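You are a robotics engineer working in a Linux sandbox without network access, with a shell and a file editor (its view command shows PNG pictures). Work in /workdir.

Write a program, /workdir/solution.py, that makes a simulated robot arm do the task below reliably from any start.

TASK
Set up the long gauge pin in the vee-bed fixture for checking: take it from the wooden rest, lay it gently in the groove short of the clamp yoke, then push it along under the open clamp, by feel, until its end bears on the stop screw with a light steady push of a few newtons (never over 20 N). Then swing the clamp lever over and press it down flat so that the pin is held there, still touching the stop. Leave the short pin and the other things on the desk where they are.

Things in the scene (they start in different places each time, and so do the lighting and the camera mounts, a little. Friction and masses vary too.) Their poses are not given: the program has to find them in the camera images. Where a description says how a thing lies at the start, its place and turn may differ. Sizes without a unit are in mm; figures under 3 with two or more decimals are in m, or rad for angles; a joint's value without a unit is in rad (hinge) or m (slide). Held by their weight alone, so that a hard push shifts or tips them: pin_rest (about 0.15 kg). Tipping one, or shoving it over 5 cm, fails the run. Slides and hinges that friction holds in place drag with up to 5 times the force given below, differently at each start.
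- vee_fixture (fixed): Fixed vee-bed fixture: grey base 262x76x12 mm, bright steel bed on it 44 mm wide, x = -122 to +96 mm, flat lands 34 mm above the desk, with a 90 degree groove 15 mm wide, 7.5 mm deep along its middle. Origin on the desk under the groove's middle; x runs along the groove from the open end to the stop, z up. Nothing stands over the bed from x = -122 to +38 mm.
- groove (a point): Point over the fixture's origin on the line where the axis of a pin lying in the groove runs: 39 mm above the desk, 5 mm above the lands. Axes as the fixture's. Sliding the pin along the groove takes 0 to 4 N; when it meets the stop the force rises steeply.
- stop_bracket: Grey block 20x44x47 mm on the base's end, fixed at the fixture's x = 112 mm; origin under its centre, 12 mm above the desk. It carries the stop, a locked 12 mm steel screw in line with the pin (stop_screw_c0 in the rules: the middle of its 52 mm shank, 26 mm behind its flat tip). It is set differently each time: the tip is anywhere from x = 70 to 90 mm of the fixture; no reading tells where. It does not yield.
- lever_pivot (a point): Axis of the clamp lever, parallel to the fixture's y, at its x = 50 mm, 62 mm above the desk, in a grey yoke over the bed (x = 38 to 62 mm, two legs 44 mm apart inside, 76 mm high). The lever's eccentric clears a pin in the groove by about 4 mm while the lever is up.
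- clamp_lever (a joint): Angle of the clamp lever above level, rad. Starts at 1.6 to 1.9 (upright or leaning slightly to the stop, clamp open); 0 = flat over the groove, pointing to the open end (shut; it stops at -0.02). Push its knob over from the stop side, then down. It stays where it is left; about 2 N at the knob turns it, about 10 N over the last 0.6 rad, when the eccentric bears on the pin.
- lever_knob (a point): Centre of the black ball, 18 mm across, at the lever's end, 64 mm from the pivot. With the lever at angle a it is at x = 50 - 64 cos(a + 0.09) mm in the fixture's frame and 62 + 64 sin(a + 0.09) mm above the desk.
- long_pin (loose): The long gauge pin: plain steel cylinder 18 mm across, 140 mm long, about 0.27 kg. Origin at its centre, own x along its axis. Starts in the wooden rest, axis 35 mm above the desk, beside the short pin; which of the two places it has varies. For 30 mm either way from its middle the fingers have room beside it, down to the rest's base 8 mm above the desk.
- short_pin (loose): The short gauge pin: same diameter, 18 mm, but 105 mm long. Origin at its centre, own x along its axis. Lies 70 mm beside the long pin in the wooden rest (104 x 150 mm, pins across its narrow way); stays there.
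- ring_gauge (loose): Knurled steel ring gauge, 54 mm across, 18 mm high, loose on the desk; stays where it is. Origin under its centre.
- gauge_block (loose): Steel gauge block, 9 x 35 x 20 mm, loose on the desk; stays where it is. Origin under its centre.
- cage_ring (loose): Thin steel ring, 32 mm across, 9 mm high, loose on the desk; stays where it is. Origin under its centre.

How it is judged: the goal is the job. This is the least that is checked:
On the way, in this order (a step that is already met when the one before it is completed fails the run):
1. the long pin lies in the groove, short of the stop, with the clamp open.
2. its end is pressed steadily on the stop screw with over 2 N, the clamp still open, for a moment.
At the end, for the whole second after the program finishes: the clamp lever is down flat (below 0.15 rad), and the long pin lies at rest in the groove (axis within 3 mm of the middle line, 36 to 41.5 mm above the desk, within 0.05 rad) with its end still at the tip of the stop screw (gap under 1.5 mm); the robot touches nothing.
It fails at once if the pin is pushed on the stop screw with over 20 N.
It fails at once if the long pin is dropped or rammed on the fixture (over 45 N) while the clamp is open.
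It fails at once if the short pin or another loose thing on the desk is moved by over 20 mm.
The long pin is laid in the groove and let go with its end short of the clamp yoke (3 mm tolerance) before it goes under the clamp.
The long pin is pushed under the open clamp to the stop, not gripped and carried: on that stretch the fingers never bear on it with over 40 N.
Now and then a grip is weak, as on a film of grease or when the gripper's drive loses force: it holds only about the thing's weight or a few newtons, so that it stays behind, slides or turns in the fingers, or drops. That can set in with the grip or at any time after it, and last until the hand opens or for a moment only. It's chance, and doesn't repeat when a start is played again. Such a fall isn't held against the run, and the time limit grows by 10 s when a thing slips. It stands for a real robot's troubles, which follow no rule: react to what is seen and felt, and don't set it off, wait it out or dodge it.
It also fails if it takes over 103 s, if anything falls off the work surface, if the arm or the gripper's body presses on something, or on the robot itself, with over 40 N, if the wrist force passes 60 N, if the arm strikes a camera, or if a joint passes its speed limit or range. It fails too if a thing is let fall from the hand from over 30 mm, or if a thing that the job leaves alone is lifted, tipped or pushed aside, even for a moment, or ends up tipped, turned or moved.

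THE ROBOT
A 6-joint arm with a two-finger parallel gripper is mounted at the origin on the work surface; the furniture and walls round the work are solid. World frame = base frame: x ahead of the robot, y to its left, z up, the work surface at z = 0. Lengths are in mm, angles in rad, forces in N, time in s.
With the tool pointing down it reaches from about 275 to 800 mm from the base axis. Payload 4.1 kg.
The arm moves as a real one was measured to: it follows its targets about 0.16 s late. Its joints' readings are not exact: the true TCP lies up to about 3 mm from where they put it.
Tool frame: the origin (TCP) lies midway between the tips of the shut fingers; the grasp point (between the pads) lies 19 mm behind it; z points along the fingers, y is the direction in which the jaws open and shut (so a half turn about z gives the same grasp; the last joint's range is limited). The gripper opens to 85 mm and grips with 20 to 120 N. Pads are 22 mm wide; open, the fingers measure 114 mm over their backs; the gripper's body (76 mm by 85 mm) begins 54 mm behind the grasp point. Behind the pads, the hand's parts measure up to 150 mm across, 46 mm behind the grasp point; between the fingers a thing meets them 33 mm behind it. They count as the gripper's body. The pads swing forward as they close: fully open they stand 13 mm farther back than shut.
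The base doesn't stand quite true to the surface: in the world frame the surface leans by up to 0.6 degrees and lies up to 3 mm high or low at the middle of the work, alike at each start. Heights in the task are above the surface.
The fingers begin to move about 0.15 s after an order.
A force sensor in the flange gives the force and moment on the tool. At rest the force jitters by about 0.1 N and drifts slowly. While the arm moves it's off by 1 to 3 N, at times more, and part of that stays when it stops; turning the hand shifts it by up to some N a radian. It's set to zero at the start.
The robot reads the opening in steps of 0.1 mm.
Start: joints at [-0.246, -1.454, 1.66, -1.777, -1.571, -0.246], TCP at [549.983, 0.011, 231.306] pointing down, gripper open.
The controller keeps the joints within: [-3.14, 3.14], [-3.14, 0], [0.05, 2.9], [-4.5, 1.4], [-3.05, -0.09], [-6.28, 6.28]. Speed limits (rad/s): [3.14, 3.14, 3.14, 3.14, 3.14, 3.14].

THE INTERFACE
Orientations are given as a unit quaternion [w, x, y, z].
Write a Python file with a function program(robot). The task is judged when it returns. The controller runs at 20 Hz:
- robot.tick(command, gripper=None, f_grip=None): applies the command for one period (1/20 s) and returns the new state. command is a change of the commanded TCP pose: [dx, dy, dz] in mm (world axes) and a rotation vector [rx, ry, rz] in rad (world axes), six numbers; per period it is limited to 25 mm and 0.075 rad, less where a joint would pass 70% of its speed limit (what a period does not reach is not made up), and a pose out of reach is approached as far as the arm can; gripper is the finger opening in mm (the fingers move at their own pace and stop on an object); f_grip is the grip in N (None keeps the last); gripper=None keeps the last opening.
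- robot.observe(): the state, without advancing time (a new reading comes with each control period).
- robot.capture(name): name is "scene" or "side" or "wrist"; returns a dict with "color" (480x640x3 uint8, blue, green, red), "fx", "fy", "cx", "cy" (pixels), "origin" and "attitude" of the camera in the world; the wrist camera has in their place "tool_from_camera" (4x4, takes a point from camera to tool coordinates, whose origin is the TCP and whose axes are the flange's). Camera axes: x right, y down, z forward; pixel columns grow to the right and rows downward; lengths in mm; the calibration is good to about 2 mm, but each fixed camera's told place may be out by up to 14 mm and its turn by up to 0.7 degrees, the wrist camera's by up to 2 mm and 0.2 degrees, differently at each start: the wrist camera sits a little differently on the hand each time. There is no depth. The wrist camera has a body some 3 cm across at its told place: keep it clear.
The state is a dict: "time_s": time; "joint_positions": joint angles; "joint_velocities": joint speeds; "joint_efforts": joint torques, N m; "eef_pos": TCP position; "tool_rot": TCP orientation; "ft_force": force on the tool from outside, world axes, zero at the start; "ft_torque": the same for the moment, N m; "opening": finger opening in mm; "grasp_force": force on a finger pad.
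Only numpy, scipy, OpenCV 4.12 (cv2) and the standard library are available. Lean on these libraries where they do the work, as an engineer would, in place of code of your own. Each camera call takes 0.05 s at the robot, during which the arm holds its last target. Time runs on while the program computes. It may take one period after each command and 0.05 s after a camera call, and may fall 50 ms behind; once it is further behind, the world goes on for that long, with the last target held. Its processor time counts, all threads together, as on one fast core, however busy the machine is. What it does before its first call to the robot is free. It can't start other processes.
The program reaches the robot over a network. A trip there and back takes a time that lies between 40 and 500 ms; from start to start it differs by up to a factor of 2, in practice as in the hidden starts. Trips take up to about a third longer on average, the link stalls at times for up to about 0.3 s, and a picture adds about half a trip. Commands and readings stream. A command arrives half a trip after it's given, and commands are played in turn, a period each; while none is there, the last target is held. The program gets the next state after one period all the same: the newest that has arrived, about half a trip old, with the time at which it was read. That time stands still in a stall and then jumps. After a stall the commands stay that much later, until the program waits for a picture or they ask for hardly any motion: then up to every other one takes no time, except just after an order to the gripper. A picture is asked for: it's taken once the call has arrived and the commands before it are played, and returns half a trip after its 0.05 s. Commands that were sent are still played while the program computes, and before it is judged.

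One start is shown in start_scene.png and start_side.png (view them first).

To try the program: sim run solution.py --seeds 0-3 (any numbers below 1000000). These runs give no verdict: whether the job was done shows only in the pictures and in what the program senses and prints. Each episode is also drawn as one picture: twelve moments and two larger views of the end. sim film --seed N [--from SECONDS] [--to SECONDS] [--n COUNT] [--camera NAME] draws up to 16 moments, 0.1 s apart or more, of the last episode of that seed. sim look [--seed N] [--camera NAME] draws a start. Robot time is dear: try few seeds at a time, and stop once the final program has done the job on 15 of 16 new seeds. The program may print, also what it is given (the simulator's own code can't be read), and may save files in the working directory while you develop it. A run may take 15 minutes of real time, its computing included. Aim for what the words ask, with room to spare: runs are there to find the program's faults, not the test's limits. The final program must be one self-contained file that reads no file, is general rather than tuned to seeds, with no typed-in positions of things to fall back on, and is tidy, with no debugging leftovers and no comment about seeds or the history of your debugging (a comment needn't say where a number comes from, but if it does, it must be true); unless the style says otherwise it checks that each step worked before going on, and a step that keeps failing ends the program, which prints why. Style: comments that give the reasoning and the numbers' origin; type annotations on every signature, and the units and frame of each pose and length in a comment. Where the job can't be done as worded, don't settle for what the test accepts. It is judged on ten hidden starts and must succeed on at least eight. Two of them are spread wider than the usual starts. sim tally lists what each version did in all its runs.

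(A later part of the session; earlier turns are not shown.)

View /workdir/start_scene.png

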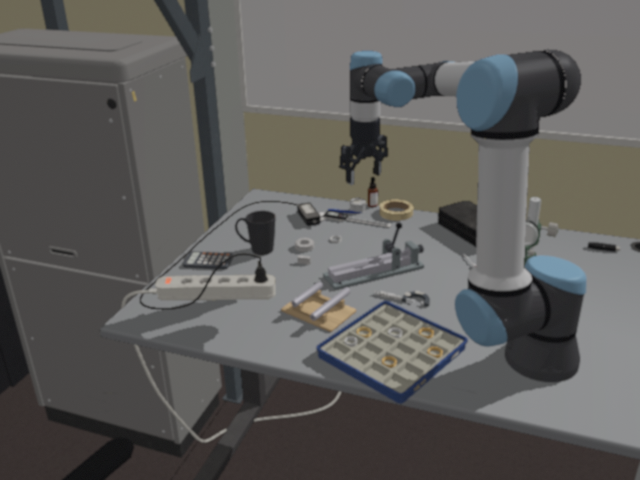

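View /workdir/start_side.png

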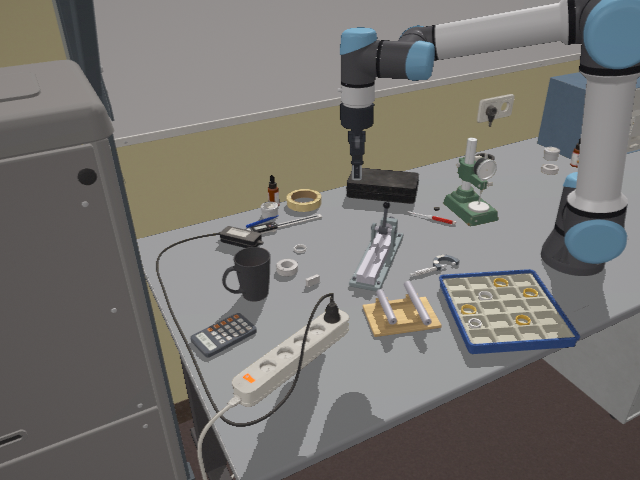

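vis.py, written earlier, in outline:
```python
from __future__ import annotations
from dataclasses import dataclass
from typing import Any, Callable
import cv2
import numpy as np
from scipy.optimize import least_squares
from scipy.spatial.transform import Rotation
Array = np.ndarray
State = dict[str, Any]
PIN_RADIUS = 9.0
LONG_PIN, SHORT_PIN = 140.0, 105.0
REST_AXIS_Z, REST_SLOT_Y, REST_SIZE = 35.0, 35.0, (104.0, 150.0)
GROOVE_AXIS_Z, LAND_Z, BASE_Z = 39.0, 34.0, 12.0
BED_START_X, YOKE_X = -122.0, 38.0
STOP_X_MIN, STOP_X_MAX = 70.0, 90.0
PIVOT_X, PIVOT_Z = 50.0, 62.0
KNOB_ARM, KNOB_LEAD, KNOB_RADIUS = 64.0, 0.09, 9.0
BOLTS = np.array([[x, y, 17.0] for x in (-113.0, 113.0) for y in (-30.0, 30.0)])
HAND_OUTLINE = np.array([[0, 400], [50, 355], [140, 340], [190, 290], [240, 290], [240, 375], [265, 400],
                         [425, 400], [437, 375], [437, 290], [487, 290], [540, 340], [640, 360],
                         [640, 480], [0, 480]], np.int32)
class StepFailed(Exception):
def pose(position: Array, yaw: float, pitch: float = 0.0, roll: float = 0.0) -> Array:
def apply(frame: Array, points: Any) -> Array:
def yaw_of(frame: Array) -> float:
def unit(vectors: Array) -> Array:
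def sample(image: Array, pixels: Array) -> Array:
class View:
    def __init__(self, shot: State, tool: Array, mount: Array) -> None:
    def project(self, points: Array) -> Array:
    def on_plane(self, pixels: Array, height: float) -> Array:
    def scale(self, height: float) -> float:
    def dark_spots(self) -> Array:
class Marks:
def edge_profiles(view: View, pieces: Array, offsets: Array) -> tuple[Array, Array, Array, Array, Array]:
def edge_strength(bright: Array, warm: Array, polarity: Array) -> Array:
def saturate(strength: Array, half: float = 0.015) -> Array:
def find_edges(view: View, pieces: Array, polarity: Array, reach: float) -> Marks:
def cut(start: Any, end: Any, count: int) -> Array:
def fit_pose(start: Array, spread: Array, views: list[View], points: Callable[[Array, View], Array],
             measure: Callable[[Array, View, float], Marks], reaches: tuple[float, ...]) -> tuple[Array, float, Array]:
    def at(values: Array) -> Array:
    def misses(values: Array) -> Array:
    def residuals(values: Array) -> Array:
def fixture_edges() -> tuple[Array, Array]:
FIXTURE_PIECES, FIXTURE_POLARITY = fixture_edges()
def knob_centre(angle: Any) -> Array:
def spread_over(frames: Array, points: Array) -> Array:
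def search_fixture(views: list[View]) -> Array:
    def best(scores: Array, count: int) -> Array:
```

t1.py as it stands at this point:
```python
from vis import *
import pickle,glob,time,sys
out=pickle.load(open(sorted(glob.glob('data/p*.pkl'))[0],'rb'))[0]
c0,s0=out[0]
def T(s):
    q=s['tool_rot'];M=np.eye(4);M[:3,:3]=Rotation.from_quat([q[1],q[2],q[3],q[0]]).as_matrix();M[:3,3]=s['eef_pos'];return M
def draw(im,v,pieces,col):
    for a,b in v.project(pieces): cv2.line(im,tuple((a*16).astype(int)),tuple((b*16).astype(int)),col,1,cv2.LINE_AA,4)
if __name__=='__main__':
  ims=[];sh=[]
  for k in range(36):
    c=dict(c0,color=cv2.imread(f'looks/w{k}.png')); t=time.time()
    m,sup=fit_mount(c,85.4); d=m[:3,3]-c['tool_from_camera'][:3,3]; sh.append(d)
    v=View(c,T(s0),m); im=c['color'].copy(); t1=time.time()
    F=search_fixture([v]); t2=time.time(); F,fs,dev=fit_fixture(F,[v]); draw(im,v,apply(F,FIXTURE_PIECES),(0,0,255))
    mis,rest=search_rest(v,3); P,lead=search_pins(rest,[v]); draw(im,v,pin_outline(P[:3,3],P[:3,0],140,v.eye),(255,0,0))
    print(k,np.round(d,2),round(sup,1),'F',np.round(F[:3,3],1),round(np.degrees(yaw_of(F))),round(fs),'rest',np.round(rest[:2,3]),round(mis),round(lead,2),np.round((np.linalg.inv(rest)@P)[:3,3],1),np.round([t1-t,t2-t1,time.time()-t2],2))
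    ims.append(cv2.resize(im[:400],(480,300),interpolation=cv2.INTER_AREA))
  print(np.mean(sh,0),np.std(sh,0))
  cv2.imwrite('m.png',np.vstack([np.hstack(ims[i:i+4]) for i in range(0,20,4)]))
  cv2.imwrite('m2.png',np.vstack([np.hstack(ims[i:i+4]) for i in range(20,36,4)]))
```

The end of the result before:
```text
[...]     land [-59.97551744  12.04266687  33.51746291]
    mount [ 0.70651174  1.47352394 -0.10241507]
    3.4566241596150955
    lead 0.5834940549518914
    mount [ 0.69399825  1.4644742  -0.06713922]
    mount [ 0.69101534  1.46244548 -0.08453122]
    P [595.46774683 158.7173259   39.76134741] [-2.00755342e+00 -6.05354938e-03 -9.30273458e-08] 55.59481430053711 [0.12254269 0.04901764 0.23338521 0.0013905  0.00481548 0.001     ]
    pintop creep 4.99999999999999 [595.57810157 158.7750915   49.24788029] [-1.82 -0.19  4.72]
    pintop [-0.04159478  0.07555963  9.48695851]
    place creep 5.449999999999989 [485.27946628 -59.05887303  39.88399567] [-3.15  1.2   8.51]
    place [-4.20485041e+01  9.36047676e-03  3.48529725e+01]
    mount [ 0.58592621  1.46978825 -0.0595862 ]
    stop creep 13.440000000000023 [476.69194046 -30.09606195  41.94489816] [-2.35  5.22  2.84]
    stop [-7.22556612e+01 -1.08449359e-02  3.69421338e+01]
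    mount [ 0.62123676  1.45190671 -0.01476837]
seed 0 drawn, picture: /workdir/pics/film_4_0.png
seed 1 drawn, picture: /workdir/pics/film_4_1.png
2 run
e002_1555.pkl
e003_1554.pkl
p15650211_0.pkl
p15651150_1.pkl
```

```bash
cd /workdir; cat > an.py <<'E'
from vis import *
import pickle,glob
fs=sorted(glob.glob('data/e*.pkl'))
ims=[]
for f in fs:
    log,shots,F,P=pickle.load(open(f,'rb')); Fi=np.linalg.inv(F)
    for tag,n,st in(('land',34,2),('place',34,2),('push',70,4),('stop',44,2),('grip',32,2),('lift',40,4),('rel',20,2)):
        L=[l for l in log if l[0]==tag]; print(tag)
        for _,c,s in (L[-n::st] if tag!='rel' else L[:n:st]): print('  ',round(s['time_s'],2),np.round(apply(Fi,c),2),np.round(apply(Fi,s['eef_pos']),2),np.round(s['ft_force']@F[:3,:3],1),np.round(s['ft_torque']@F[:3,:3],2),round(s['opening'],1),round(s['grasp_force'],1))
    print([s[0] for s in shots])
    ims+=[s[1]['color'] for s in shots[4:5]+shots[7:]]
ims=[cv2.resize(i,(480,360),interpolation=cv2.INTER_AREA) for i in ims]
while len(ims)%4: ims.append(ims[0]*0)
cv2.imwrite('m.png',np.vstack([np.hstack(ims[i:i+4]) for i in range(0,len(ims),4)]))
E
python3 an.py
```

View /workdir/m.png

```text
land
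   15.11 [-60.    12.02  33.95] [-60.02  12.    34.24] [-2.3 -7.6  0.4] [-0.04  0.01 -0.13] 0.0 0.0
   15.19 [-60.    12.02  33.85] [-60.    12.01  34.18] [-2.4 -7.8  0.5] [-0.05  0.   -0.14] 0.0 0.0
   15.3 [-60.    12.02  33.75] [-60.    12.02  34.07] [-2.6 -8.   0.3] [-0.04  0.   -0.14] 0.0 0.0
   15.4 [-60.01  12.02  33.65] [-60.01  12.02  33.97] [-2.5 -7.4  0.5] [-0.04  0.01 -0.14] 0.0 0.0
   15.5 [-60.01  12.02  33.55] [-60.01  12.01  33.87] [-2.3 -7.6  0.4] [-0.04 -0.   -0.14] 0.0 0.0
   15.53 [-60.01  12.02  33.45] [-59.99  12.02  33.84] [-2.5 -7.7  0.3] [-0.04  0.01 -0.14] 0.0 0.0
   15.7 [-60.01  12.02  33.35] [-60.01  12.01  33.67] [-2.1 -7.8  0.3] [-0.05  0.01 -0.14] 0.0 0.0
   15.8 [-60.01  12.02  33.25] [-60.    12.02  33.6 ] [-2.4 -7.6  0.2] [-0.04  0.   -0.14] 0.0 0.0
   15.89 [-60.01  12.02  33.15] [-60.01  12.03  33.54] [-3.2 -8.8  2.5] [-0.31  0.2  -0.13] 0.0 1.2
   16.01 [-60.01  12.02  33.05] [-59.98  12.04  33.52] [ -3.8 -10.1   5.5] [-0.64  0.4  -0.13] 0.0 2.5
   16.1 [-60.01  12.02  33.05] [-60.    12.06  33.48] [ -4.4 -10.8   7.8] [-0.9   0.57 -0.13] 0.0 3.6
   16.2 [-60.01  12.02  33.05] [-60.    12.06  33.45] [ -5.2 -12.4   9.9] [-1.2   0.75 -0.13] 0.0 4.8
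   16.3 [-60.01  12.02  33.05] [-60.    12.06  33.44] [ -5.7 -12.8  11.3] [-1.4   0.87 -0.13] 0.0 5.5
   16.39 [-60.01  12.02  33.05] [-59.98  12.07  33.45] [ -5.8 -13.1  11.7] [-1.44  0.9  -0.13] 0.0 5.7
   16.5 [-60.01  12.02  33.05] [-59.98  12.08  33.45] [ -5.6 -13.1  11.9] [-1.45  0.91 -0.13] 0.0 5.7
   16.6 [-60.01  12.02  33.05] [-60.01  12.07  33.45] [ -5.7 -13.1  11.8] [-1.47  0.91 -0.13] 0.0 5.7
   16.7 [-60.01  12.02  33.05] [-59.99  12.07  33.46] [ -5.8 -13.4  11.9] [-1.47  0.91 -0.13] 0.0 5.7
place
   53.09 [-4.200e+01  1.000e-02  3.545e+01] [-42.12  -0.12  35.59] [-2.5 -7.7 -1.5] [-0.05 -0.   -0.14] 15.4 58.9
   53.17 [-4.200e+01  2.000e-02  3.535e+01] [-42.11  -0.11  35.5 ] [-2.2 -7.8 -1.5] [-0.04 -0.   -0.13] 15.4 58.9
   53.28 [-4.200e+01  2.000e-02  3.525e+01] [-42.11  -0.14  35.38] [-2.5 -7.6 -1.6] [-0.05  0.   -0.13] 15.4 58.9
   53.37 [-4.200e+01  2.000e-02  3.515e+01] [-42.11  -0.11  35.32] [-2.5 -7.9 -1.6] [-0.06 -0.   -0.13] 15.4 58.9
   53.48 [-4.200e+01  2.000e-02  3.505e+01] [-42.11  -0.11  35.2 ] [-2.4 -7.9 -1.6] [-0.04 -0.01 -0.13] 15.4 58.9
   53.58 [-4.200e+01  2.000e-02  3.495e+01] [-42.09  -0.11  35.12] [-2.3 -7.9 -1.4] [-0.03  0.   -0.13] 15.4 58.9
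   53.68 [-4.200e+01  2.000e-02  3.485e+01] [-42.08  -0.08  35.03] [-2.3 -7.6 -1.1] [ 0.03 -0.01 -0.13] 15.4 59.0
   53.78 [-4.200e+01  2.000e-02  3.475e+01] [-4.209e+01 -4.000e-02  3.495e+01] [-2.5 -7.3 -0.7] [ 0.08  0.   -0.14] 15.4 59.0
   53.88 [-4.201e+01  2.000e-02  3.465e+01] [-42.05  -0.    34.9 ] [-2.6 -7.5  0.1] [ 0.11  0.02 -0.16] 15.4 59.1
   53.98 [-4.201e+01  2.000e-02  3.455e+01] [-4.205e+01  1.000e-02  3.485e+01] [-3.2 -8.4  1.9] [-0.13  0.17 -0.15] 15.4 59.3
   54.08 [-4.201e+01  2.000e-02  3.455e+01] [-4.204e+01  4.000e-02  3.483e+01] [-3.7 -9.3  4.2] [-0.4   0.34 -0.15] 15.4 59.5
   54.18 [-4.201e+01  2.000e-02  3.455e+01] [-4.200e+01  3.000e-02  3.481e+01] [ -3.9 -10.1   6. ] [-0.64  0.46 -0.14] 15.4 59.7
   54.27 [-4.201e+01  2.000e-02  3.455e+01] [-42.02   0.05  34.78] [ -4.3 -10.5   7.2] [-0.78  0.54 -0.15] 15.4 59.8
   54.38 [-4.201e+01  2.000e-02  3.455e+01] [-41.99   0.05  34.79] [ -4.7 -10.9   7.5] [-0.83  0.56 -0.15] 15.4 59.9
   54.48 [-4.201e+01  2.000e-02  3.455e+01] [-41.99   0.05  34.79] [ -4.5 -10.8   7.6] [-0.84  0.57 -0.14] 15.4 59.9
   54.58 [-4.201e+01  2.000e-02  3.455e+01] [-4.201e+01  4.000e-02  3.478e+01] [ -4.3 -11.    7.7] [-0.85  0.58 -0.14] 15.4 59.9
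   54.67 [-4.201e+01  2.000e-02  3.455e+01] [-41.98   0.06  34.82] [ -4.5 -10.6   7.5] [-0.85  0.57 -0.15] 15.4 59.9
push
   60.99 [-129.91    0.     37.  ] [-1.3002e+02 -1.0000e-02  3.7000e+01] [-2.2 -8.1  0.4] [-0.05 -0.   -0.13] 0.0 0.0
   61.17 [-129.21    0.     37.  ] [-129.97   -0.     37.01] [-1.9 -8.   0.4] [-0.04  0.01 -0.14] 0.0 0.0
   61.38 [-127.83    0.     37.  ] [-129.62   -0.     37.01] [-2.1 -8.   0.2] [-0.05  0.01 -0.13] 0.0 0.0
   61.58 [-125.82    0.     37.  ] [-1.286e+02 -1.000e-02  3.701e+01] [-2.  -7.9  0.5] [-0.05  0.01 -0.14] 0.0 0.0
   61.77 [-123.23    0.     37.  ] [-1.2704e+02 -2.0000e-02  3.6990e+01] [-2.6 -7.9  0.4] [-0.04  0.   -0.14] 0.0 0.0
   61.98 [-120.16    0.     37.  ] [-1.2467e+02 -1.0000e-02  3.7000e+01] [-2.6 -7.7  0.4] [-0.04  0.02 -0.13] 0.0 0.0
   62.17 [-116.68    0.     37.  ] [-1.2204e+02  1.0000e-02  3.7000e+01] [-3.3 -7.7  0.5] [-0.06  0.19 -0.13] 0.0 0.3
   62.38 [-112.92    0.     37.  ] [-118.66   -0.     37.  ] [-3.2 -7.6  0.3] [-0.04  0.17 -0.14] 0.0 0.3
   62.58 [-108.99    0.     37.  ] [-1.1506e+02 -1.0000e-02  3.6990e+01] [-3.3 -7.5  0.3] [-0.01  0.16 -0.14] 0.0 0.3
   62.78 [-105.02    0.     37.  ] [-111.21    0.     36.99] [-3.4 -7.1  0. ] [ 0.    0.15 -0.13] 0.0 0.3
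   62.98 [-101.12    0.     37.  ] [-1.0727e+02 -1.0000e-02  3.6970e+01] [-3.1 -7.3 -0.5] [ 0.03  0.16 -0.13] -0.0 0.2
   63.18 [-97.42   0.    37.  ] [-1.0332e+02  1.0000e-02  3.7000e+01] [-3.4 -7.5 -0.2] [ 0.03  0.15 -0.14] -0.0 0.2
   63.38 [-94.03   0.    37.  ] [-99.52   0.    36.99] [-2.9 -7.4 -0. ] [ 0.03  0.14 -0.13] -0.0 0.2
   63.58 [-91.07   0.    37.  ] [-9.595e+01  1.000e-02  3.699e+01] [-3.  -7.4 -0.3] [ 0.02  0.15 -0.13] -0.0 0.2
   63.78 [-88.62   0.    37.  ] [-9.276e+01 -2.000e-02  3.697e+01] [-2.9 -7.2 -0.1] [ 0.03  0.14 -0.13] -0.0 0.2
   63.98 [-86.76   0.    37.  ] [-9.003e+01 -1.000e-02  3.698e+01] [-3.2 -7.6  0. ] [ 0.02  0.15 -0.14] -0.0 0.2
   64.18 [-85.55   0.    37.  ] [-87.82   0.    36.99] [-3.  -7.4  0.1] [ 0.03  0.14 -0.14] -0.0 0.2
   64.38 [-85.02   0.    37.  ] [-8.627e+01 -1.000e-02  3.697e+01] [-2.9 -7.6  0.3] [ 0.02  0.13 -0.14] -0.0 0.2
stop
   75.03 [-72.94   0.    37.  ] [-7.336e+01 -1.000e-02  3.697e+01] [-3.2 -7.4  0.3] [ 0.02  0.14 -0.13] -0.0 0.2
   75.13 [-72.82   0.    37.  ] [-7.327e+01 -2.000e-02  3.696e+01] [-3.  -7.2  0. ] [ 0.02  0.15 -0.13] -0.0 0.2
   75.23 [-72.7   0.   37. ] [-7.313e+01 -1.000e-02  3.697e+01] [-3.3 -7.4  0.1] [ 0.02  0.14 -0.13] -0.0 0.2
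   75.33 [-72.58   0.    37.  ] [-7.301e+01 -1.000e-02  3.696e+01] [-3.2 -7.5  0.1] [ 0.04  0.14 -0.13] -0.0 0.2
   75.43 [-72.46   0.    37.  ] [-7.291e+01 -1.000e-02  3.697e+01] [-3.3 -7.2 -0.1] [ 0.02  0.15 -0.14] -0.0 0.2
   75.53 [-72.34   0.    37.  ] [-7.278e+01 -1.000e-02  3.698e+01] [-3.3 -7.5  0. ] [ 0.03  0.14 -0.13] -0.0 0.2
   75.63 [-72.22   0.    37.  ] [-72.65  -0.    36.99] [-3.  -7.3  0.1] [ 0.03  0.14 -0.13] -0.0 0.2
   75.73 [-72.1   0.   37. ] [-7.253e+01 -3.000e-02  3.695e+01] [-3.2 -7.3  0.3] [ 0.02  0.14 -0.14] -0.0 0.2
   75.83 [-71.98   0.    37.  ] [-7.243e+01 -1.000e-02  3.697e+01] [-3.3 -7.2  0.1] [ 0.02  0.14 -0.13] -0.0 0.2
   75.93 [-71.86   0.    37.  ] [-7.231e+01 -2.000e-02  3.696e+01] [-3.7 -7.4  0.5] [ 0.01  0.3  -0.13] -0.0 0.5
   76.03 [-71.74   0.    37.  ] [-72.3   -0.    36.96] [-4.7 -7.6  0.9] [-0.04  0.54 -0.14] 0.0 1.0
   76.14 [-71.62   0.    37.  ] [-7.226e+01 -1.000e-02  3.695e+01] [-5.9 -7.9  1.5] [-0.09  0.84 -0.13] 0.0 1.6
   76.23 [-71.56   0.    37.  ] [-72.22  -0.    36.95] [-6.7 -7.9  1.9] [-0.12  1.08 -0.14] 0.0 2.1
   76.33 [-71.56   0.    37.  ] [-72.19  -0.    36.93] [-7.8 -8.   2.4] [-0.17  1.33 -0.14] 0.0 2.5
   76.43 [-71.56   0.    37.  ] [-7.216e+01  2.000e-02  3.695e+01] [-8.6 -8.2  3. ] [-0.21  1.57 -0.14] 0.0 3.0
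   76.53 [-71.56   0.    37.  ] [-7.214e+01  1.000e-02  3.693e+01] [-8.8 -8.5  3.2] [-0.23  1.66 -0.15] 0.0 3.2
   76.63 [-71.56   0.    37.  ] [-72.17   0.    36.92] [-9.2 -8.5  3.1] [-0.23  1.68 -0.14] 0.0 3.2
   76.73 [-71.56   0.    37.  ] [-72.17  -0.    36.92] [-9.  -8.5  3.4] [-0.23  1.68 -0.15] 0.0 3.2
   76.83 [-71.56   0.    37.  ] [-7.216e+01 -1.000e-02  3.693e+01] [-9.2 -8.2  3.3] [-0.24  1.69 -0.14] 0.0 3.2
   76.92 [-71.56   0.    37.  ] [-7.215e+01  1.000e-02  3.694e+01] [-9.2 -8.3  3.3] [-0.24  1.69 -0.15] 0.0 3.2
   77.02 [-71.56   0.    37.  ] [-72.18  -0.    36.92] [-9.2 -8.3  3.2] [-0.22  1.69 -0.14] 0.0 3.2
   77.12 [-71.56   0.    37.  ] [-7.215e+01 -2.000e-02  3.692e+01] [-9.2 -8.6  3.2] [-0.23  1.7  -0.14] 0.0 3.2
grip
   36.09 [-219.58  167.48   31.95] [-219.57  167.57   32.19] [-7.2 -9.9  3.1] [-0.32  0.1  -0.2 ] 15.4 59.5
   36.17 [-219.58  167.48   31.95] [-219.54  167.57   32.18] [-7.1 -9.9  3.4] [-0.31  0.1  -0.2 ] 15.4 59.5
   36.28 [-219.58  167.48   31.95] [-219.55  167.57   32.16] [ -7.2 -10.1   3.3] [-0.31  0.1  -0.2 ] 15.4 59.5
   36.37 [-219.58  167.48   31.95] [-219.58  167.55   32.16] [ -7.1 -10.4   3.3] [-0.31  0.1  -0.2 ] 15.4 59.5
   36.49 [-219.58  167.48   31.95] [-219.54  167.58   32.17] [ -7.4 -10.    3.4] [-0.32  0.11 -0.2 ] 15.4 59.5
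   36.59 [-219.58  167.48   31.95] [-219.56  167.55   32.15] [ -7.2 -10.1   3. ] [-0.31  0.1  -0.2 ] 15.4 59.5
   36.7 [-219.58  167.48   31.95] [-219.54  167.55   32.14] [ -7.5 -10.2   3.4] [-0.31  0.1  -0.2 ] 15.4 59.5
   36.79 [-219.58  167.48   31.95] [-219.58  167.56   32.16] [ -7.1 -10.2   3.3] [-0.32  0.1  -0.21] 15.4 59.5
   36.89 [-219.58  167.48   31.95] [-219.57  167.55   32.15] [ -7.3 -10.1   3.3] [-0.31  0.1  -0.2 ] 15.4 59.5
   36.99 [-219.58  167.48   31.95] [-219.54  167.56   32.18] [ -7.3 -10.    3.3] [-0.31  0.1  -0.2 ] 15.4 59.5
   37.09 [-219.58  167.48   31.95] [-219.57  167.57   32.2 ] [ -6.9 -10.    3.6] [-0.32  0.1  -0.21] 15.4 59.5
   37.19 [-219.58  167.48   31.95] [-219.57  167.57   32.19] [ -7.3 -10.    3.5] [-0.32  0.1  -0.2 ] 15.4 59.5
   37.29 [-219.58  167.48   31.95] [-219.56  167.56   32.16] [ -7.4 -10.1   3.6] [-0.32  0.1  -0.19] 15.4 59.5
   37.38 [-219.58  167.48   31.95] [-219.57  167.56   32.15] [-7.2 -9.8  3.2] [-0.32  0.1  -0.21] 15.4 59.5
   37.49 [-219.58  167.48   31.95] [-219.57  167.56   32.16] [ -7.2 -10.    3.3] [-0.32  0.11 -0.2 ] 15.4 59.5
   37.59 [-219.58  167.48   31.95] [-219.54  167.56   32.18] [ -7.5 -10.    3.4] [-0.32  0.1  -0.2 ] 15.4 59.5
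lift
   39.02 [-219.75  167.51   80.45] [-219.74  167.44   79.22] [-7.2 -9.2 -2.4] [-0.04  0.04 -0.17] 15.4 59.0
   39.22 [-219.75  167.51   80.45] [-219.79  167.39   80.14] [-7.4 -9.2 -2.4] [-0.05  0.03 -0.17] 15.4 59.0
   39.42 [-219.75  167.51   80.45] [-219.77  167.36   80.2 ] [-7.2 -9.1 -2.4] [-0.04  0.04 -0.17] 15.4 59.0
   39.62 [-219.75  167.51   80.45] [-219.8   167.35   80.19] [-6.9 -8.8 -2.5] [-0.04  0.04 -0.17] 15.4 59.0
   39.82 [-219.75  167.51   80.45] [-219.77  167.35   80.21] [-7.2 -9.2 -2.4] [-0.04  0.04 -0.18] 15.4 59.0
   40.02 [-219.75  167.51   80.45] [-219.8   167.35   80.2 ] [-7.1 -9.  -2.7] [-0.03  0.04 -0.18] 15.4 59.0
   40.22 [-219.75  167.51   80.45] [-219.8   167.35   80.22] [-7.1 -8.9 -2.4] [-0.04  0.03 -0.18] 15.4 59.0
   40.41 [-219.75  167.51   80.45] [-219.77  167.34   80.2 ] [-6.9 -9.1 -2.4] [-0.05  0.04 -0.19] 15.4 59.0
   40.62 [-219.75  167.51   80.45] [-219.8   167.35   80.21] [-7.2 -8.8 -2.3] [-0.04  0.05 -0.18] 15.4 59.0
   41.1 [-219.75  167.51   80.45] [-219.8   167.36   80.21] [-7.1 -9.1 -2.6] [-0.04  0.04 -0.18] 15.4 59.0
rel
   54.78 [-4.201e+01  2.000e-02  3.455e+01] [-41.97   0.06  34.8 ] [ -4.1 -10.9   7.8] [-0.85  0.58 -0.15] 15.4 59.9
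   54.88 [-4.201e+01  2.000e-02  3.455e+01] [-41.97   0.06  34.81] [ -4.6 -10.6   7.6] [-0.85  0.57 -0.15] 15.4 59.9
   54.98 [-4.201e+01  2.000e-02  3.455e+01] [-41.97   0.06  34.8 ] [ -4.2 -10.9   7.7] [-0.85  0.57 -0.14] 15.4 59.9
   55.08 [-4.201e+01  2.000e-02  3.455e+01] [-4.204e+01 -1.000e-02  3.464e+01] [-2.4 -8.   1. ] [-0.04 -0.01 -0.14] 20.1 0.0
   55.18 [-4.201e+01  2.000e-02  3.455e+01] [-42.02   0.    34.57] [-2.4 -8.1  1. ] [-0.05 -0.01 -0.14] 35.0 0.0
   55.28 [-4.201e+01  2.000e-02  3.455e+01] [-4.200e+01  2.000e-02  3.456e+01] [-2.5 -8.1  1. ] [-0.05  0.   -0.14] 40.1 0.0
   55.38 [-4.201e+01  2.000e-02  3.455e+01] [-4.200e+01  2.000e-02  3.457e+01] [-2.7 -8.1  1.1] [-0.04  0.   -0.14] 40.1 0.0
   55.48 [-4.201e+01  2.000e-02  3.455e+01] [-4.199e+01  1.000e-02  3.456e+01] [-2.3 -8.   1. ] [-0.05  0.   -0.14] 40.1 0.0
   55.58 [-4.201e+01  2.000e-02  3.455e+01] [-4.201e+01  3.000e-02  3.458e+01] [-2.4 -7.9  0.9] [-0.04  0.   -0.14] 40.1 0.0
   55.68 [-4.201e+01  2.000e-02  3.455e+01] [-42.     0.    34.56] [-2.4 -8.   0.5] [-0.04 -0.   -0.14] 40.1 0.0
['', '', '', '', '', 'go', 'go', 'go', 'grip', 'lift', 'carry', 'rel', 'end']
land
   15.19 [-59.98  12.03  34.25] [-59.99  12.03  34.54] [11.7 11.1  0.5] [ 0.39 -0.41 -0.08] 0.0 0.0
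   15.29 [-59.98  12.03  34.15] [-60.02  12.03  34.44] [11.8 10.9  0.5] [ 0.38 -0.41 -0.08] 0.0 0.0
   15.4 [-59.98  12.03  34.05] [-59.99  12.05  34.34] [12.1 11.1  0.5] [ 0.39 -0.42 -0.08] 0.0 0.0
   15.5 [-59.98  12.03  33.95] [-60.    12.01  34.21] [12.2 11.4  0.4] [ 0.38 -0.42 -0.08] 0.0 0.0
   15.6 [-59.98  12.03  33.85] [-60.    12.04  34.14] [12.6 11.2  0.7] [ 0.39 -0.42 -0.09] 0.0 0.0
   15.69 [-59.98  12.03  33.75] [-59.98  12.06  34.05] [12.2 11.1  0.3] [ 0.39 -0.41 -0.09] 0.0 0.0
   15.79 [-59.98  12.03  33.65] [-60.01  12.04  33.95] [11.8 11.4  0.3] [ 0.38 -0.41 -0.09] 0.0 0.0
   15.9 [-59.98  12.04  33.55] [-60.01  12.04  33.84] [12.  11.3  0.3] [ 0.39 -0.41 -0.08] 0.0 0.0
   16.0 [-59.98  12.04  33.45] [-59.99  12.05  33.75] [11.9 11.2  1. ] [ 0.35 -0.41 -0.08] 0.0 0.3
   16.1 [-59.98  12.04  33.35] [-59.99  12.03  33.68] [11.9  9.8  4. ] [-0.07 -0.45 -0.07] 0.0 1.6
   16.2 [-59.98  12.04  33.35] [-59.98  12.09  33.71] [12.3  8.4  5.8] [-0.4  -0.48 -0.08] 0.0 2.8
   16.3 [-59.98  12.04  33.35] [-59.98  12.1   33.68] [12.4  7.4  7.8] [-0.7  -0.51 -0.09] 0.0 3.8
   16.39 [-59.98  12.04  33.35] [-59.99  12.08  33.65] [12.3  6.7  8.8] [-0.81 -0.51 -0.09] 0.0 4.1
   16.5 [-59.98  12.04  33.35] [-59.99  12.1   33.67] [12.3  6.6  8.7] [-0.85 -0.52 -0.08] 0.0 4.2
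   16.6 [-59.98  12.04  33.35] [-60.    12.12  33.68] [12.5  6.7  9.1] [-0.86 -0.53 -0.08] 0.0 4.2
   16.7 [-59.98  12.04  33.35] [-60.    12.11  33.66] [12.4  6.6  8.9] [-0.85 -0.52 -0.08] 0.0 4.2
   16.8 [-59.98  12.04  33.35] [-60.    12.09  33.67] [12.3  6.7  9.2] [-0.86 -0.52 -0.09] 0.0 4.2
place
   51.85 [-4.199e+01  2.000e-02  3.670e+01] [-42.01  -0.2   36.75] [12.1 11.3 -2.7] [ 0.4  -0.4  -0.08] 15.4 58.6
   51.96 [-4.199e+01  2.000e-02  3.660e+01] [-42.    -0.2   36.63] [12.1 11.4 -3.3] [ 0.39 -0.41 -0.08] 15.4 58.6
   52.06 [-4.199e+01  2.000e-02  3.650e+01] [-42.01  -0.19  36.54] [11.7 11.4 -2.9] [ 0.39 -0.41 -0.08] 15.4 58.6
   52.16 [-4.199e+01  2.000e-02  3.640e+01] [-42.01  -0.2   36.43] [12.  11.4 -3.1] [ 0.39 -0.41 -0.08] 15.4 58.6
   52.25 [-4.199e+01  2.000e-02  3.630e+01] [-42.    -0.2   36.34] [12.1 11.4 -3.1] [ 0.39 -0.41 -0.08] 15.4 58.6
   52.36 [-4.199e+01  2.000e-02  3.620e+01] [-41.99  -0.2   36.23] [12.  11.2 -3.3] [ 0.39 -0.41 -0.08] 15.4 58.6
   52.45 [-4.199e+01  3.000e-02  3.610e+01] [-42.02  -0.19  36.15] [12.  11.5 -2.8] [ 0.38 -0.41 -0.09] 15.4 58.6
   52.56 [-4.199e+01  3.000e-02  3.600e+01] [-42.01  -0.18  36.04] [12.1 11.8 -2.7] [ 0.44 -0.42 -0.08] 15.4 58.7
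   52.65 [-4.199e+01  3.000e-02  3.590e+01] [-42.01  -0.15  36.  ] [11.6 11.3 -1.4] [ 0.32 -0.4  -0.13] 15.4 58.8
   52.76 [-4.199e+01  3.000e-02  3.580e+01] [-42.01  -0.11  35.97] [11.9  9.9  1. ] [-0.06 -0.42 -0.1 ] 15.4 59.0
   52.84 [-4.199e+01  3.000e-02  3.580e+01] [-42.01  -0.11  35.95] [11.9  8.7  2.9] [-0.33 -0.43 -0.11] 15.4 59.2
   52.96 [-4.199e+01  3.000e-02  3.580e+01] [-42.01  -0.08  35.93] [12.3  7.5  5.4] [-0.65 -0.46 -0.11] 15.4 59.5
   53.05 [-4.199e+01  3.000e-02  3.580e+01] [-42.01  -0.07  35.93] [12.2  7.4  5.7] [-0.74 -0.46 -0.1 ] 15.4 59.6
   53.16 [-4.199e+01  3.000e-02  3.580e+01] [-42.01  -0.06  35.93] [12.3  7.2  5.9] [-0.76 -0.46 -0.1 ] 15.4 59.6
   53.26 [-4.199e+01  3.000e-02  3.580e+01] [-42.01  -0.07  35.92] [12.2  7.   5.7] [-0.77 -0.47 -0.11] 15.4 59.6
   53.36 [-4.199e+01  3.000e-02  3.580e+01] [-42.    -0.07  35.93] [12.2  7.3  5.7] [-0.77 -0.46 -0.11] 15.4 59.6
   53.45 [-4.199e+01  3.000e-02  3.580e+01] [-42.02  -0.07  35.92] [12.2  7.3  6.1] [-0.78 -0.46 -0.12] 15.4 59.6
push
   59.5 [-129.91    0.     37.  ] [-1.3002e+02  2.0000e-02  3.7010e+01] [11.9 11.3  0.3] [ 0.4  -0.4  -0.08] 0.0 0.0
   59.71 [-129.21    0.     37.  ] [-1.299e+02  6.000e-02  3.704e+01] [11.8 11.   0.5] [ 0.38 -0.4  -0.08] 0.0 0.0
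   59.92 [-127.83    0.     37.  ] [-129.41    0.     37.01] [11.7 11.4  0.4] [ 0.39 -0.39 -0.08] 0.0 0.0
   60.1 [-125.82    0.     37.  ] [-1.2831e+02  2.0000e-02  3.7020e+01] [11.9 11.6  0.2] [ 0.39 -0.39 -0.08] 0.0 0.0
   60.32 [-123.23    0.     37.  ] [-1.2635e+02  2.0000e-02  3.7010e+01] [11.2 11.2  0.2] [ 0.38 -0.39 -0.08] 0.0 0.0
   60.52 [-120.16    0.     37.  ] [-1.2395e+02  2.0000e-02  3.7020e+01] [10.6 11.4 -0.3] [ 0.39 -0.19 -0.07] 0.0 0.3
   60.71 [-116.68    0.     37.  ] [-1.2118e+02  1.0000e-02  3.7020e+01] [10.6 11.4  0.2] [ 0.42 -0.15 -0.08] 0.0 0.5
   60.92 [-112.92    0.     37.  ] [-1.177e+02 -1.000e-02  3.700e+01] [10.6 11.9  0.3] [ 0.43 -0.15 -0.08] 0.0 0.5
   61.1 [-108.99    0.     37.  ] [-1.1432e+02  1.0000e-02  3.7010e+01] [10.4 11.8  0.2] [ 0.44 -0.14 -0.08] 0.0 0.5
   61.31 [-105.02    0.     37.  ] [-1.1029e+02  2.0000e-02  3.7030e+01] [10.1 11.4  0.3] [ 0.44 -0.13 -0.08] 0.0 0.5
   61.52 [-101.12    0.     37.  ] [-1.0615e+02  3.0000e-02  3.7030e+01] [10.4 11.3  0.2] [ 0.44 -0.15 -0.07] 0.0 0.5
   61.71 [-97.42   0.    37.  ] [-1.0239e+02  3.0000e-02  3.7030e+01] [10.6 11.5 -0.4] [ 0.44 -0.14 -0.07] 0.0 0.5
   61.91 [-94.03   0.    37.  ] [-9.862e+01  3.000e-02  3.703e+01] [10.1 11.5  0. ] [ 0.46 -0.13 -0.07] 0.0 0.5
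   62.12 [-91.07   0.    37.  ] [-9.501e+01  1.000e-02  3.702e+01] [10.2 11.9  0.1] [ 0.48 -0.13 -0.06] 0.0 0.5
   62.31 [-88.62   0.    37.  ] [-9.205e+01  2.000e-02  3.702e+01] [10.5 11.4  0.1] [ 0.47 -0.14 -0.07] 0.0 0.5
   62.51 [-86.76   0.    37.  ] [-8.947e+01  3.000e-02  3.702e+01] [10.5 11.4  0.2] [ 0.48 -0.14 -0.08] 0.0 0.5
   62.72 [-85.55   0.    37.  ] [-8.733e+01  4.000e-02  3.702e+01] [10.6 11.7 -0.1] [ 0.48 -0.14 -0.08] 0.0 0.5
   62.92 [-85.02   0.    37.  ] [-8.597e+01  5.000e-02  3.704e+01] [10.4 11.   0.2] [ 0.48 -0.14 -0.07] 0.0 0.5
stop
   82.32 [-62.5   0.   37. ] [-6.292e+01  5.000e-02  3.703e+01] [10.5 11.4  0.4] [ 0.51 -0.13 -0.07] -0.0 0.5
   82.42 [-62.38   0.    37.  ] [-6.278e+01  6.000e-02  3.704e+01] [10.4 11.4  0.5] [ 0.5  -0.13 -0.07] -0.0 0.5
   82.52 [-62.26   0.    37.  ] [-6.267e+01  5.000e-02  3.704e+01] [10.6 11.5  0.6] [ 0.51 -0.14 -0.07] -0.0 0.5
   82.62 [-62.14   0.    37.  ] [-6.254e+01  6.000e-02  3.704e+01] [10.4 11.8  0.6] [ 0.52 -0.13 -0.07] -0.0 0.5
   82.71 [-62.02   0.    37.  ] [-62.43   0.07  37.05] [10.5 11.4  0.3] [ 0.52 -0.14 -0.07] -0.0 0.5
   82.82 [-61.9   0.   37. ] [-62.31   0.07  37.06] [10.4 11.8  0.7] [ 0.52 -0.13 -0.07] -0.0 0.5
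   82.92 [-61.78   0.    37.  ] [-6.220e+01  4.000e-02  3.704e+01] [10.2 11.7  0.6] [ 0.51 -0.13 -0.07] -0.0 0.5
   83.02 [-61.66   0.    37.  ] [-62.05   0.07  37.06] [10.4 11.8  0.3] [ 0.52 -0.12 -0.06] -0.0 0.5
   83.12 [-61.54   0.    37.  ] [-6.196e+01  4.000e-02  3.705e+01] [10.3 11.7  0.7] [ 0.52 -0.13 -0.07] -0.0 0.5
   83.22 [-61.42   0.    37.  ] [-6.190e+01  6.000e-02  3.704e+01] [ 9.4 11.7  0.7] [ 0.53  0.16 -0.07] -0.0 1.0
   83.3 [-61.3   0.   37. ] [-6.188e+01  6.000e-02  3.706e+01] [ 8.6 12.   0.5] [ 0.55  0.37 -0.07] -0.0 1.4
   83.4 [-61.18   0.    37.  ] [-6.184e+01  5.000e-02  3.707e+01] [ 7.7 11.8  0.8] [ 0.57  0.62 -0.07] -0.0 1.9
   83.51 [-61.12   0.    37.  ] [-6.180e+01  5.000e-02  3.705e+01] [ 6.6 12.   0.3] [ 0.59  0.89 -0.07] -0.0 2.4
   83.62 [-61.12   0.    37.  ] [-6.179e+01  3.000e-02  3.706e+01] [ 5.3 12.1  0.3] [ 0.61  1.16 -0.06] -0.0 2.9
   83.72 [-61.12   0.    37.  ] [-6.175e+01  5.000e-02  3.706e+01] [ 5.  12.   0.4] [ 0.63  1.28 -0.06] -0.0 3.1
   83.82 [-61.12   0.    37.  ] [-6.176e+01  5.000e-02  3.707e+01] [ 5.  12.2  0.3] [ 0.63  1.32 -0.07] -0.0 3.2
   83.92 [-61.12   0.    37.  ] [-6.176e+01  3.000e-02  3.706e+01] [ 4.7 12.1  0.5] [ 0.62  1.34 -0.07] -0.0 3.2
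   84.01 [-61.12   0.    37.  ] [-6.176e+01  5.000e-02  3.708e+01] [ 4.9 12.   0.5] [ 0.64  1.33 -0.06] -0.0 3.2
   84.12 [-61.12   0.    37.  ] [-6.177e+01  4.000e-02  3.707e+01] [ 5.  12.1  0.4] [ 0.63  1.34 -0.06] -0.0 3.2
   84.22 [-61.12   0.    37.  ] [-6.177e+01  4.000e-02  3.706e+01] [ 4.8 12.1  0.6] [ 0.63  1.35 -0.07] -0.0 3.2
   84.32 [-61.12   0.    37.  ] [-6.176e+01  4.000e-02  3.707e+01] [ 4.8 12.4  0.3] [ 0.63  1.34 -0.06] -0.0 3.2
   84.42 [-61.12   0.    37.  ] [-6.178e+01  4.000e-02  3.706e+01] [ 4.9 12.2  0.5] [ 0.63  1.34 -0.06] -0.0 3.2
grip
   36.3 [-267.89 -112.79   30.81] [-267.93 -112.74   31.  ] [5.4 7.6 5.2] [-0.21 -0.5  -0.11] 15.4 58.7
   36.4 [-267.89 -112.79   30.81] [-267.93 -112.74   31.  ] [5.4 7.8 5.2] [-0.21 -0.49 -0.1 ] 15.4 58.7
   36.5 [-267.89 -112.79   30.81] [-267.93 -112.74   31.  ] [5.3 7.7 5.4] [-0.21 -0.49 -0.11] 15.4 58.7
   36.6 [-267.89 -112.79   30.81] [-267.92 -112.75   30.99] [5.4 7.7 5.3] [-0.21 -0.5  -0.1 ] 15.4 58.7
   36.7 [-267.89 -112.79   30.81] [-267.93 -112.76   31.01] [5.5 7.7 5.5] [-0.21 -0.5  -0.1 ] 15.4 58.7
   36.8 [-267.89 -112.79   30.81] [-267.92 -112.74   31.  ] [5.4 7.6 5.4] [-0.21 -0.49 -0.1 ] 15.4 58.7
   36.9 [-267.89 -112.79   30.81] [-267.93 -112.74   31.  ] [5.6 7.6 5.4] [-0.22 -0.49 -0.1 ] 15.4 58.7
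   37.0 [-267.89 -112.79   30.81] [-267.93 -112.73   31.  ] [5.3 7.7 5.5] [-0.21 -0.5  -0.1 ] 15.4 58.7
   37.1 [-267.89 -112.79   30.81] [-267.93 -112.75   31.01] [5.5 8.  5.4] [-0.22 -0.49 -0.1 ] 15.4 58.7
   37.2 [-267.89 -112.79   30.81] [-267.93 -112.74   31.01] [5.7 7.7 5.1] [-0.22 -0.5  -0.1 ] 15.4 58.7
   37.3 [-267.89 -112.79   30.81] [-267.93 -112.74   31.01] [5.5 7.8 5.3] [-0.22 -0.49 -0.09] 15.4 58.7
   37.4 [-267.89 -112.79   30.81] [-267.93 -112.74   31.  ] [5.3 7.7 5.3] [-0.21 -0.5  -0.09] 15.4 58.7
   37.5 [-267.89 -112.79   30.81] [-267.92 -112.75   30.98] [5.6 7.9 5.3] [-0.21 -0.5  -0.1 ] 15.4 58.7
   37.6 [-267.89 -112.79   30.81] [-267.91 -112.75   30.99] [5.4 7.4 5. ] [-0.21 -0.49 -0.1 ] 15.4 58.7
   37.7 [-267.89 -112.79   30.81] [-267.92 -112.73   31.02] [5.6 7.6 5.1] [-0.22 -0.5  -0.1 ] 15.4 58.7
   37.8 [-267.89 -112.79   30.81] [-267.92 -112.75   30.99] [5.4 7.6 5.1] [-0.2 -0.5 -0.1] 15.4 58.7
lift
   39.14 [-267.84 -112.9    79.31] [-267.79 -113.01   78.59] [ 3.6  9.3 -3.3] [ 0.33 -0.13 -0.07] 15.4 58.6
   39.33 [-267.84 -112.9    79.31] [-267.77 -113.05   79.05] [ 3.7  9.2 -3.4] [ 0.31 -0.13 -0.07] 15.4 58.6
   39.54 [-267.84 -112.9    79.31] [-267.76 -113.07   79.08] [ 4.1  9.3 -3.5] [ 0.32 -0.13 -0.07] 15.4 58.6
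   39.74 [-267.84 -112.9    79.31] [-267.75 -113.1    79.04] [ 3.7  9.5 -3.6] [ 0.32 -0.13 -0.07] 15.4 58.6
   39.94 [-267.84 -112.9    79.31] [-267.75 -113.06   79.08] [ 3.6  9.4 -3.7] [ 0.32 -0.13 -0.08] 15.4 58.6
   40.14 [-267.84 -112.9    79.31] [-267.75 -113.07   79.07] [ 3.9  9.5 -3.5] [ 0.31 -0.13 -0.08] 15.4 58.6
   40.34 [-267.84 -112.9    79.31] [-267.77 -113.07   79.09] [ 4.1  9.3 -3.6] [ 0.31 -0.13 -0.08] 15.4 58.6
   40.54 [-267.84 -112.9    79.31] [-267.76 -113.05   79.08] [ 4.   9.2 -3.5] [ 0.32 -0.12 -0.08] 15.4 58.6
   40.73 [-267.84 -112.9    79.31] [-267.76 -113.06   79.09] [ 3.7  9.3 -3.6] [ 0.31 -0.13 -0.07] 15.4 58.6
   41.14 [-267.84 -112.9    79.31] [-267.75 -113.06   79.08] [ 3.8  9.2 -3.6] [ 0.33 -0.13 -0.08] 15.4 58.6
rel
   53.55 [-4.199e+01  3.000e-02  3.580e+01] [-42.    -0.07  35.94] [12.3  7.3  5.5] [-0.78 -0.47 -0.11] 15.4 59.6
   53.65 [-4.199e+01  3.000e-02  3.580e+01] [-42.02  -0.08  35.92] [12.3  7.1  5.9] [-0.78 -0.47 -0.11] 15.4 59.6
   53.76 [-4.199e+01  3.000e-02  3.580e+01] [-42.01  -0.06  35.92] [12.1  7.1  5.7] [-0.77 -0.47 -0.11] 15.4 59.6
   53.85 [-4.199e+01  3.000e-02  3.580e+01] [-4.200e+01  1.000e-02  3.582e+01] [11.9 11.7  0.3] [ 0.4  -0.41 -0.08] 26.1 0.0
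   53.96 [-4.199e+01  3.000e-02  3.580e+01] [-41.99   0.05  35.82] [12.2 11.2  0.3] [ 0.38 -0.41 -0.08] 39.7 0.0
   54.06 [-4.199e+01  3.000e-02  3.580e+01] [-4.200e+01  3.000e-02  3.583e+01] [12.1 11.2  0.2] [ 0.39 -0.41 -0.08] 40.1 0.0
   54.16 [-4.199e+01  3.000e-02  3.580e+01] [-41.99   0.05  35.82] [11.8 11.3  0.2] [ 0.4  -0.41 -0.09] 40.1 0.0
   54.26 [-4.199e+01  3.000e-02  3.580e+01] [-4.201e+01  4.000e-02  3.581e+01] [12.3 11.7  0.3] [ 0.4  -0.41 -0.08] 40.1 0.0
   54.36 [-4.199e+01  3.000e-02  3.580e+01] [-4.198e+01  2.000e-02  3.579e+01] [11.9 11.6  0.2] [ 0.39 -0.4  -0.08] 40.1 0.0
   54.45 [-4.199e+01  3.000e-02  3.580e+01] [-4.200e+01  3.000e-02  3.581e+01] [12.1 11.5  0.4] [ 0.39 -0.41 -0.09] 40.1 0.0
['', '', '', '', '', 'go', 'go', 'go', 'grip', 'lift', 'carry', 'rel', 'end']
```

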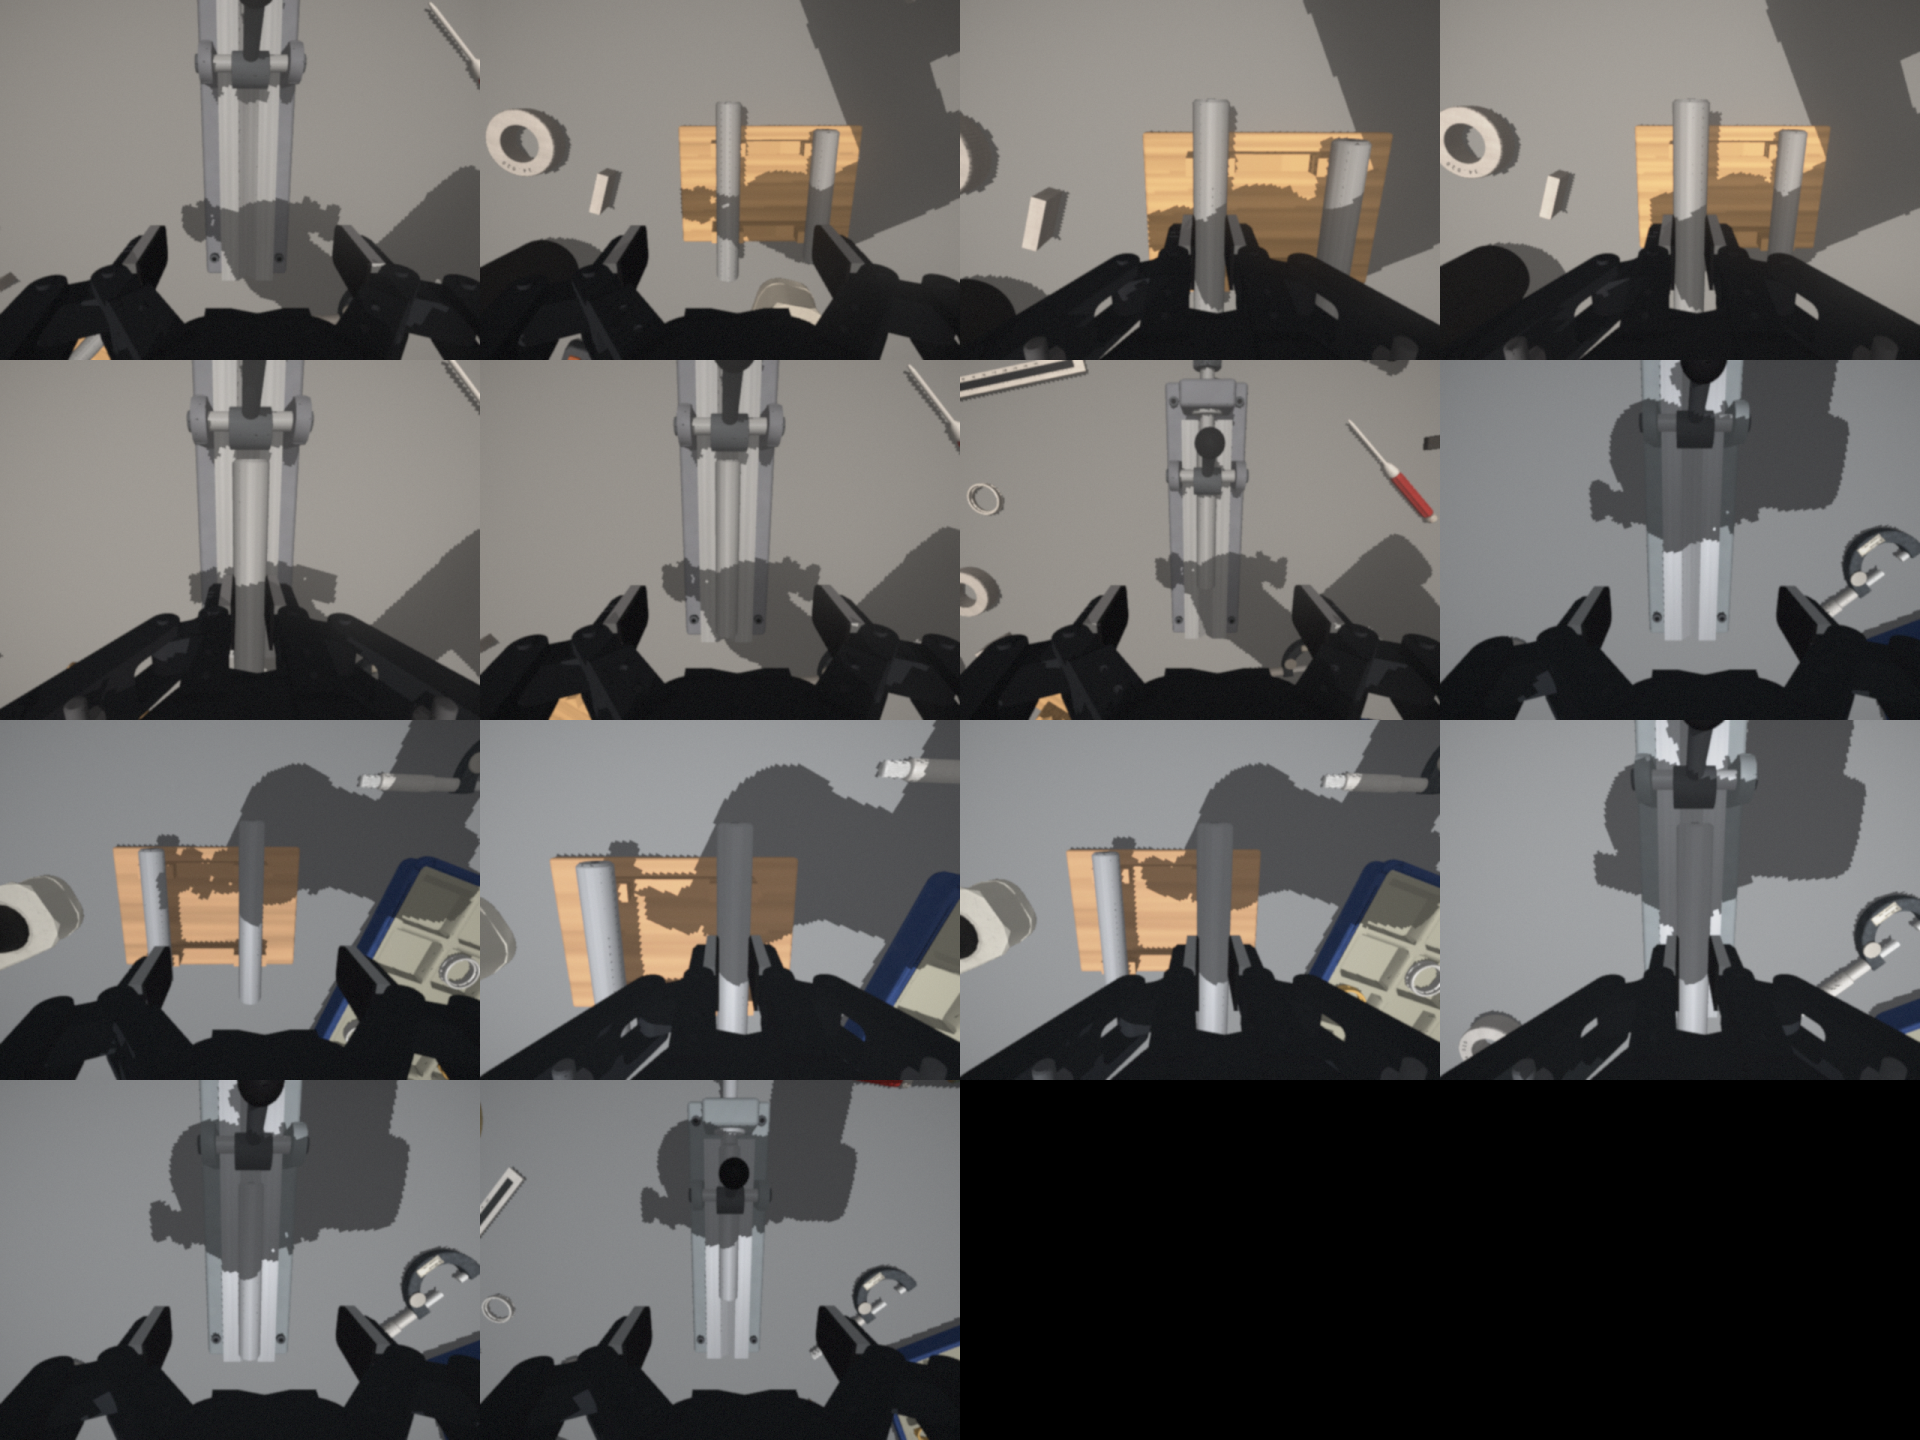

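```bash
cd /workdir; python3 -c "
from t1 import *
log,shots,F,P=pickle.load(open('data/e002_1555.pkl','rb'))
o=[]
for i in (1,5,9):
    o.append(shots[i][1]['color'])
z=lambda a:cv2.resize(a,None,fx=4,fy=4,interpolation=cv2.INTER_CUBIC)
a=cv2.imread('start_side.png')[265:345,345:505]
c,s=shots[5][1:]; m,_=fit_mount(c,85.4); v=View(c,T(s),m); r=search_rest(v,5)[1]
xx,yy=np.meshgrid(np.arange(-80,80,.25),np.arange(-90,90,.25)); pts=apply(r,np.stack([xx,yy,0*xx+33],-1)); im=cv2.remap(c['color'],v.project(pts).astype('f4'),None,cv2.INTER_CUBIC)
for x in (-50,-40,-30,30,40,50): im[::6,int((x+80)*4)]=(255,0,0)
cv2.imwrite('m.png',np.hstack([im,np.vstack([z(a),np.zeros((400,640,3),'u1')])]))
"
```

View /workdir/m.png

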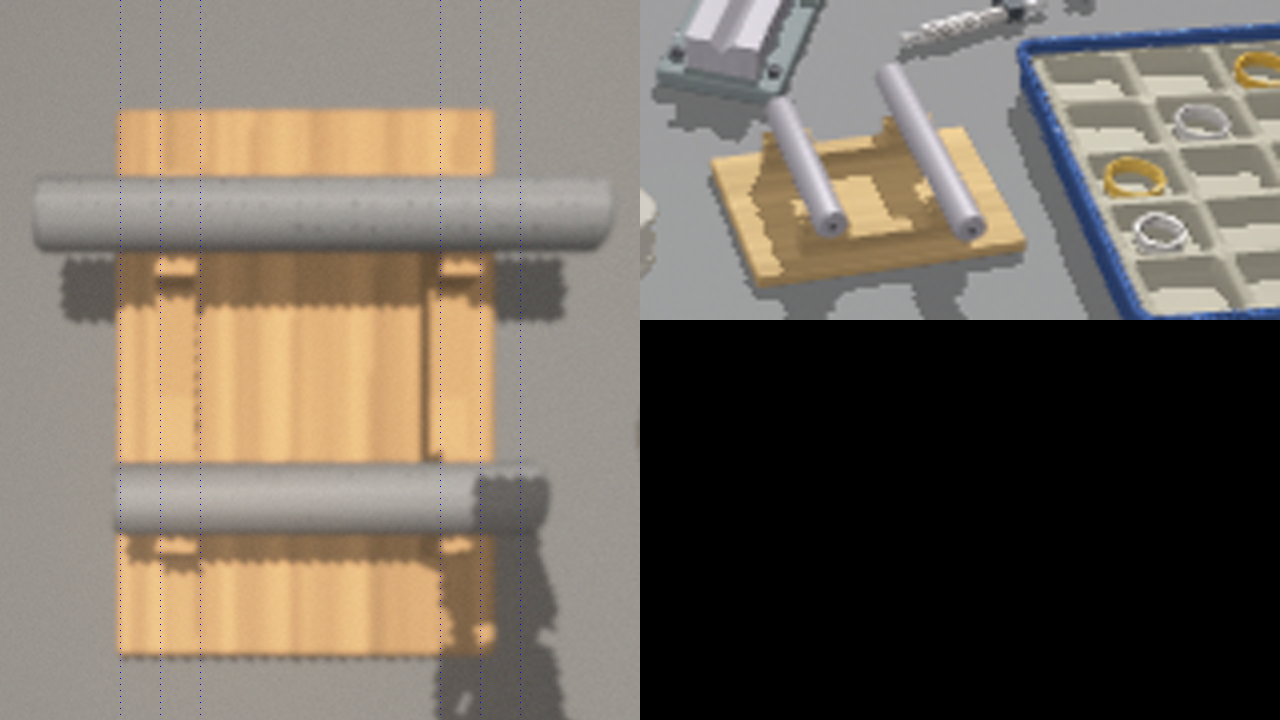

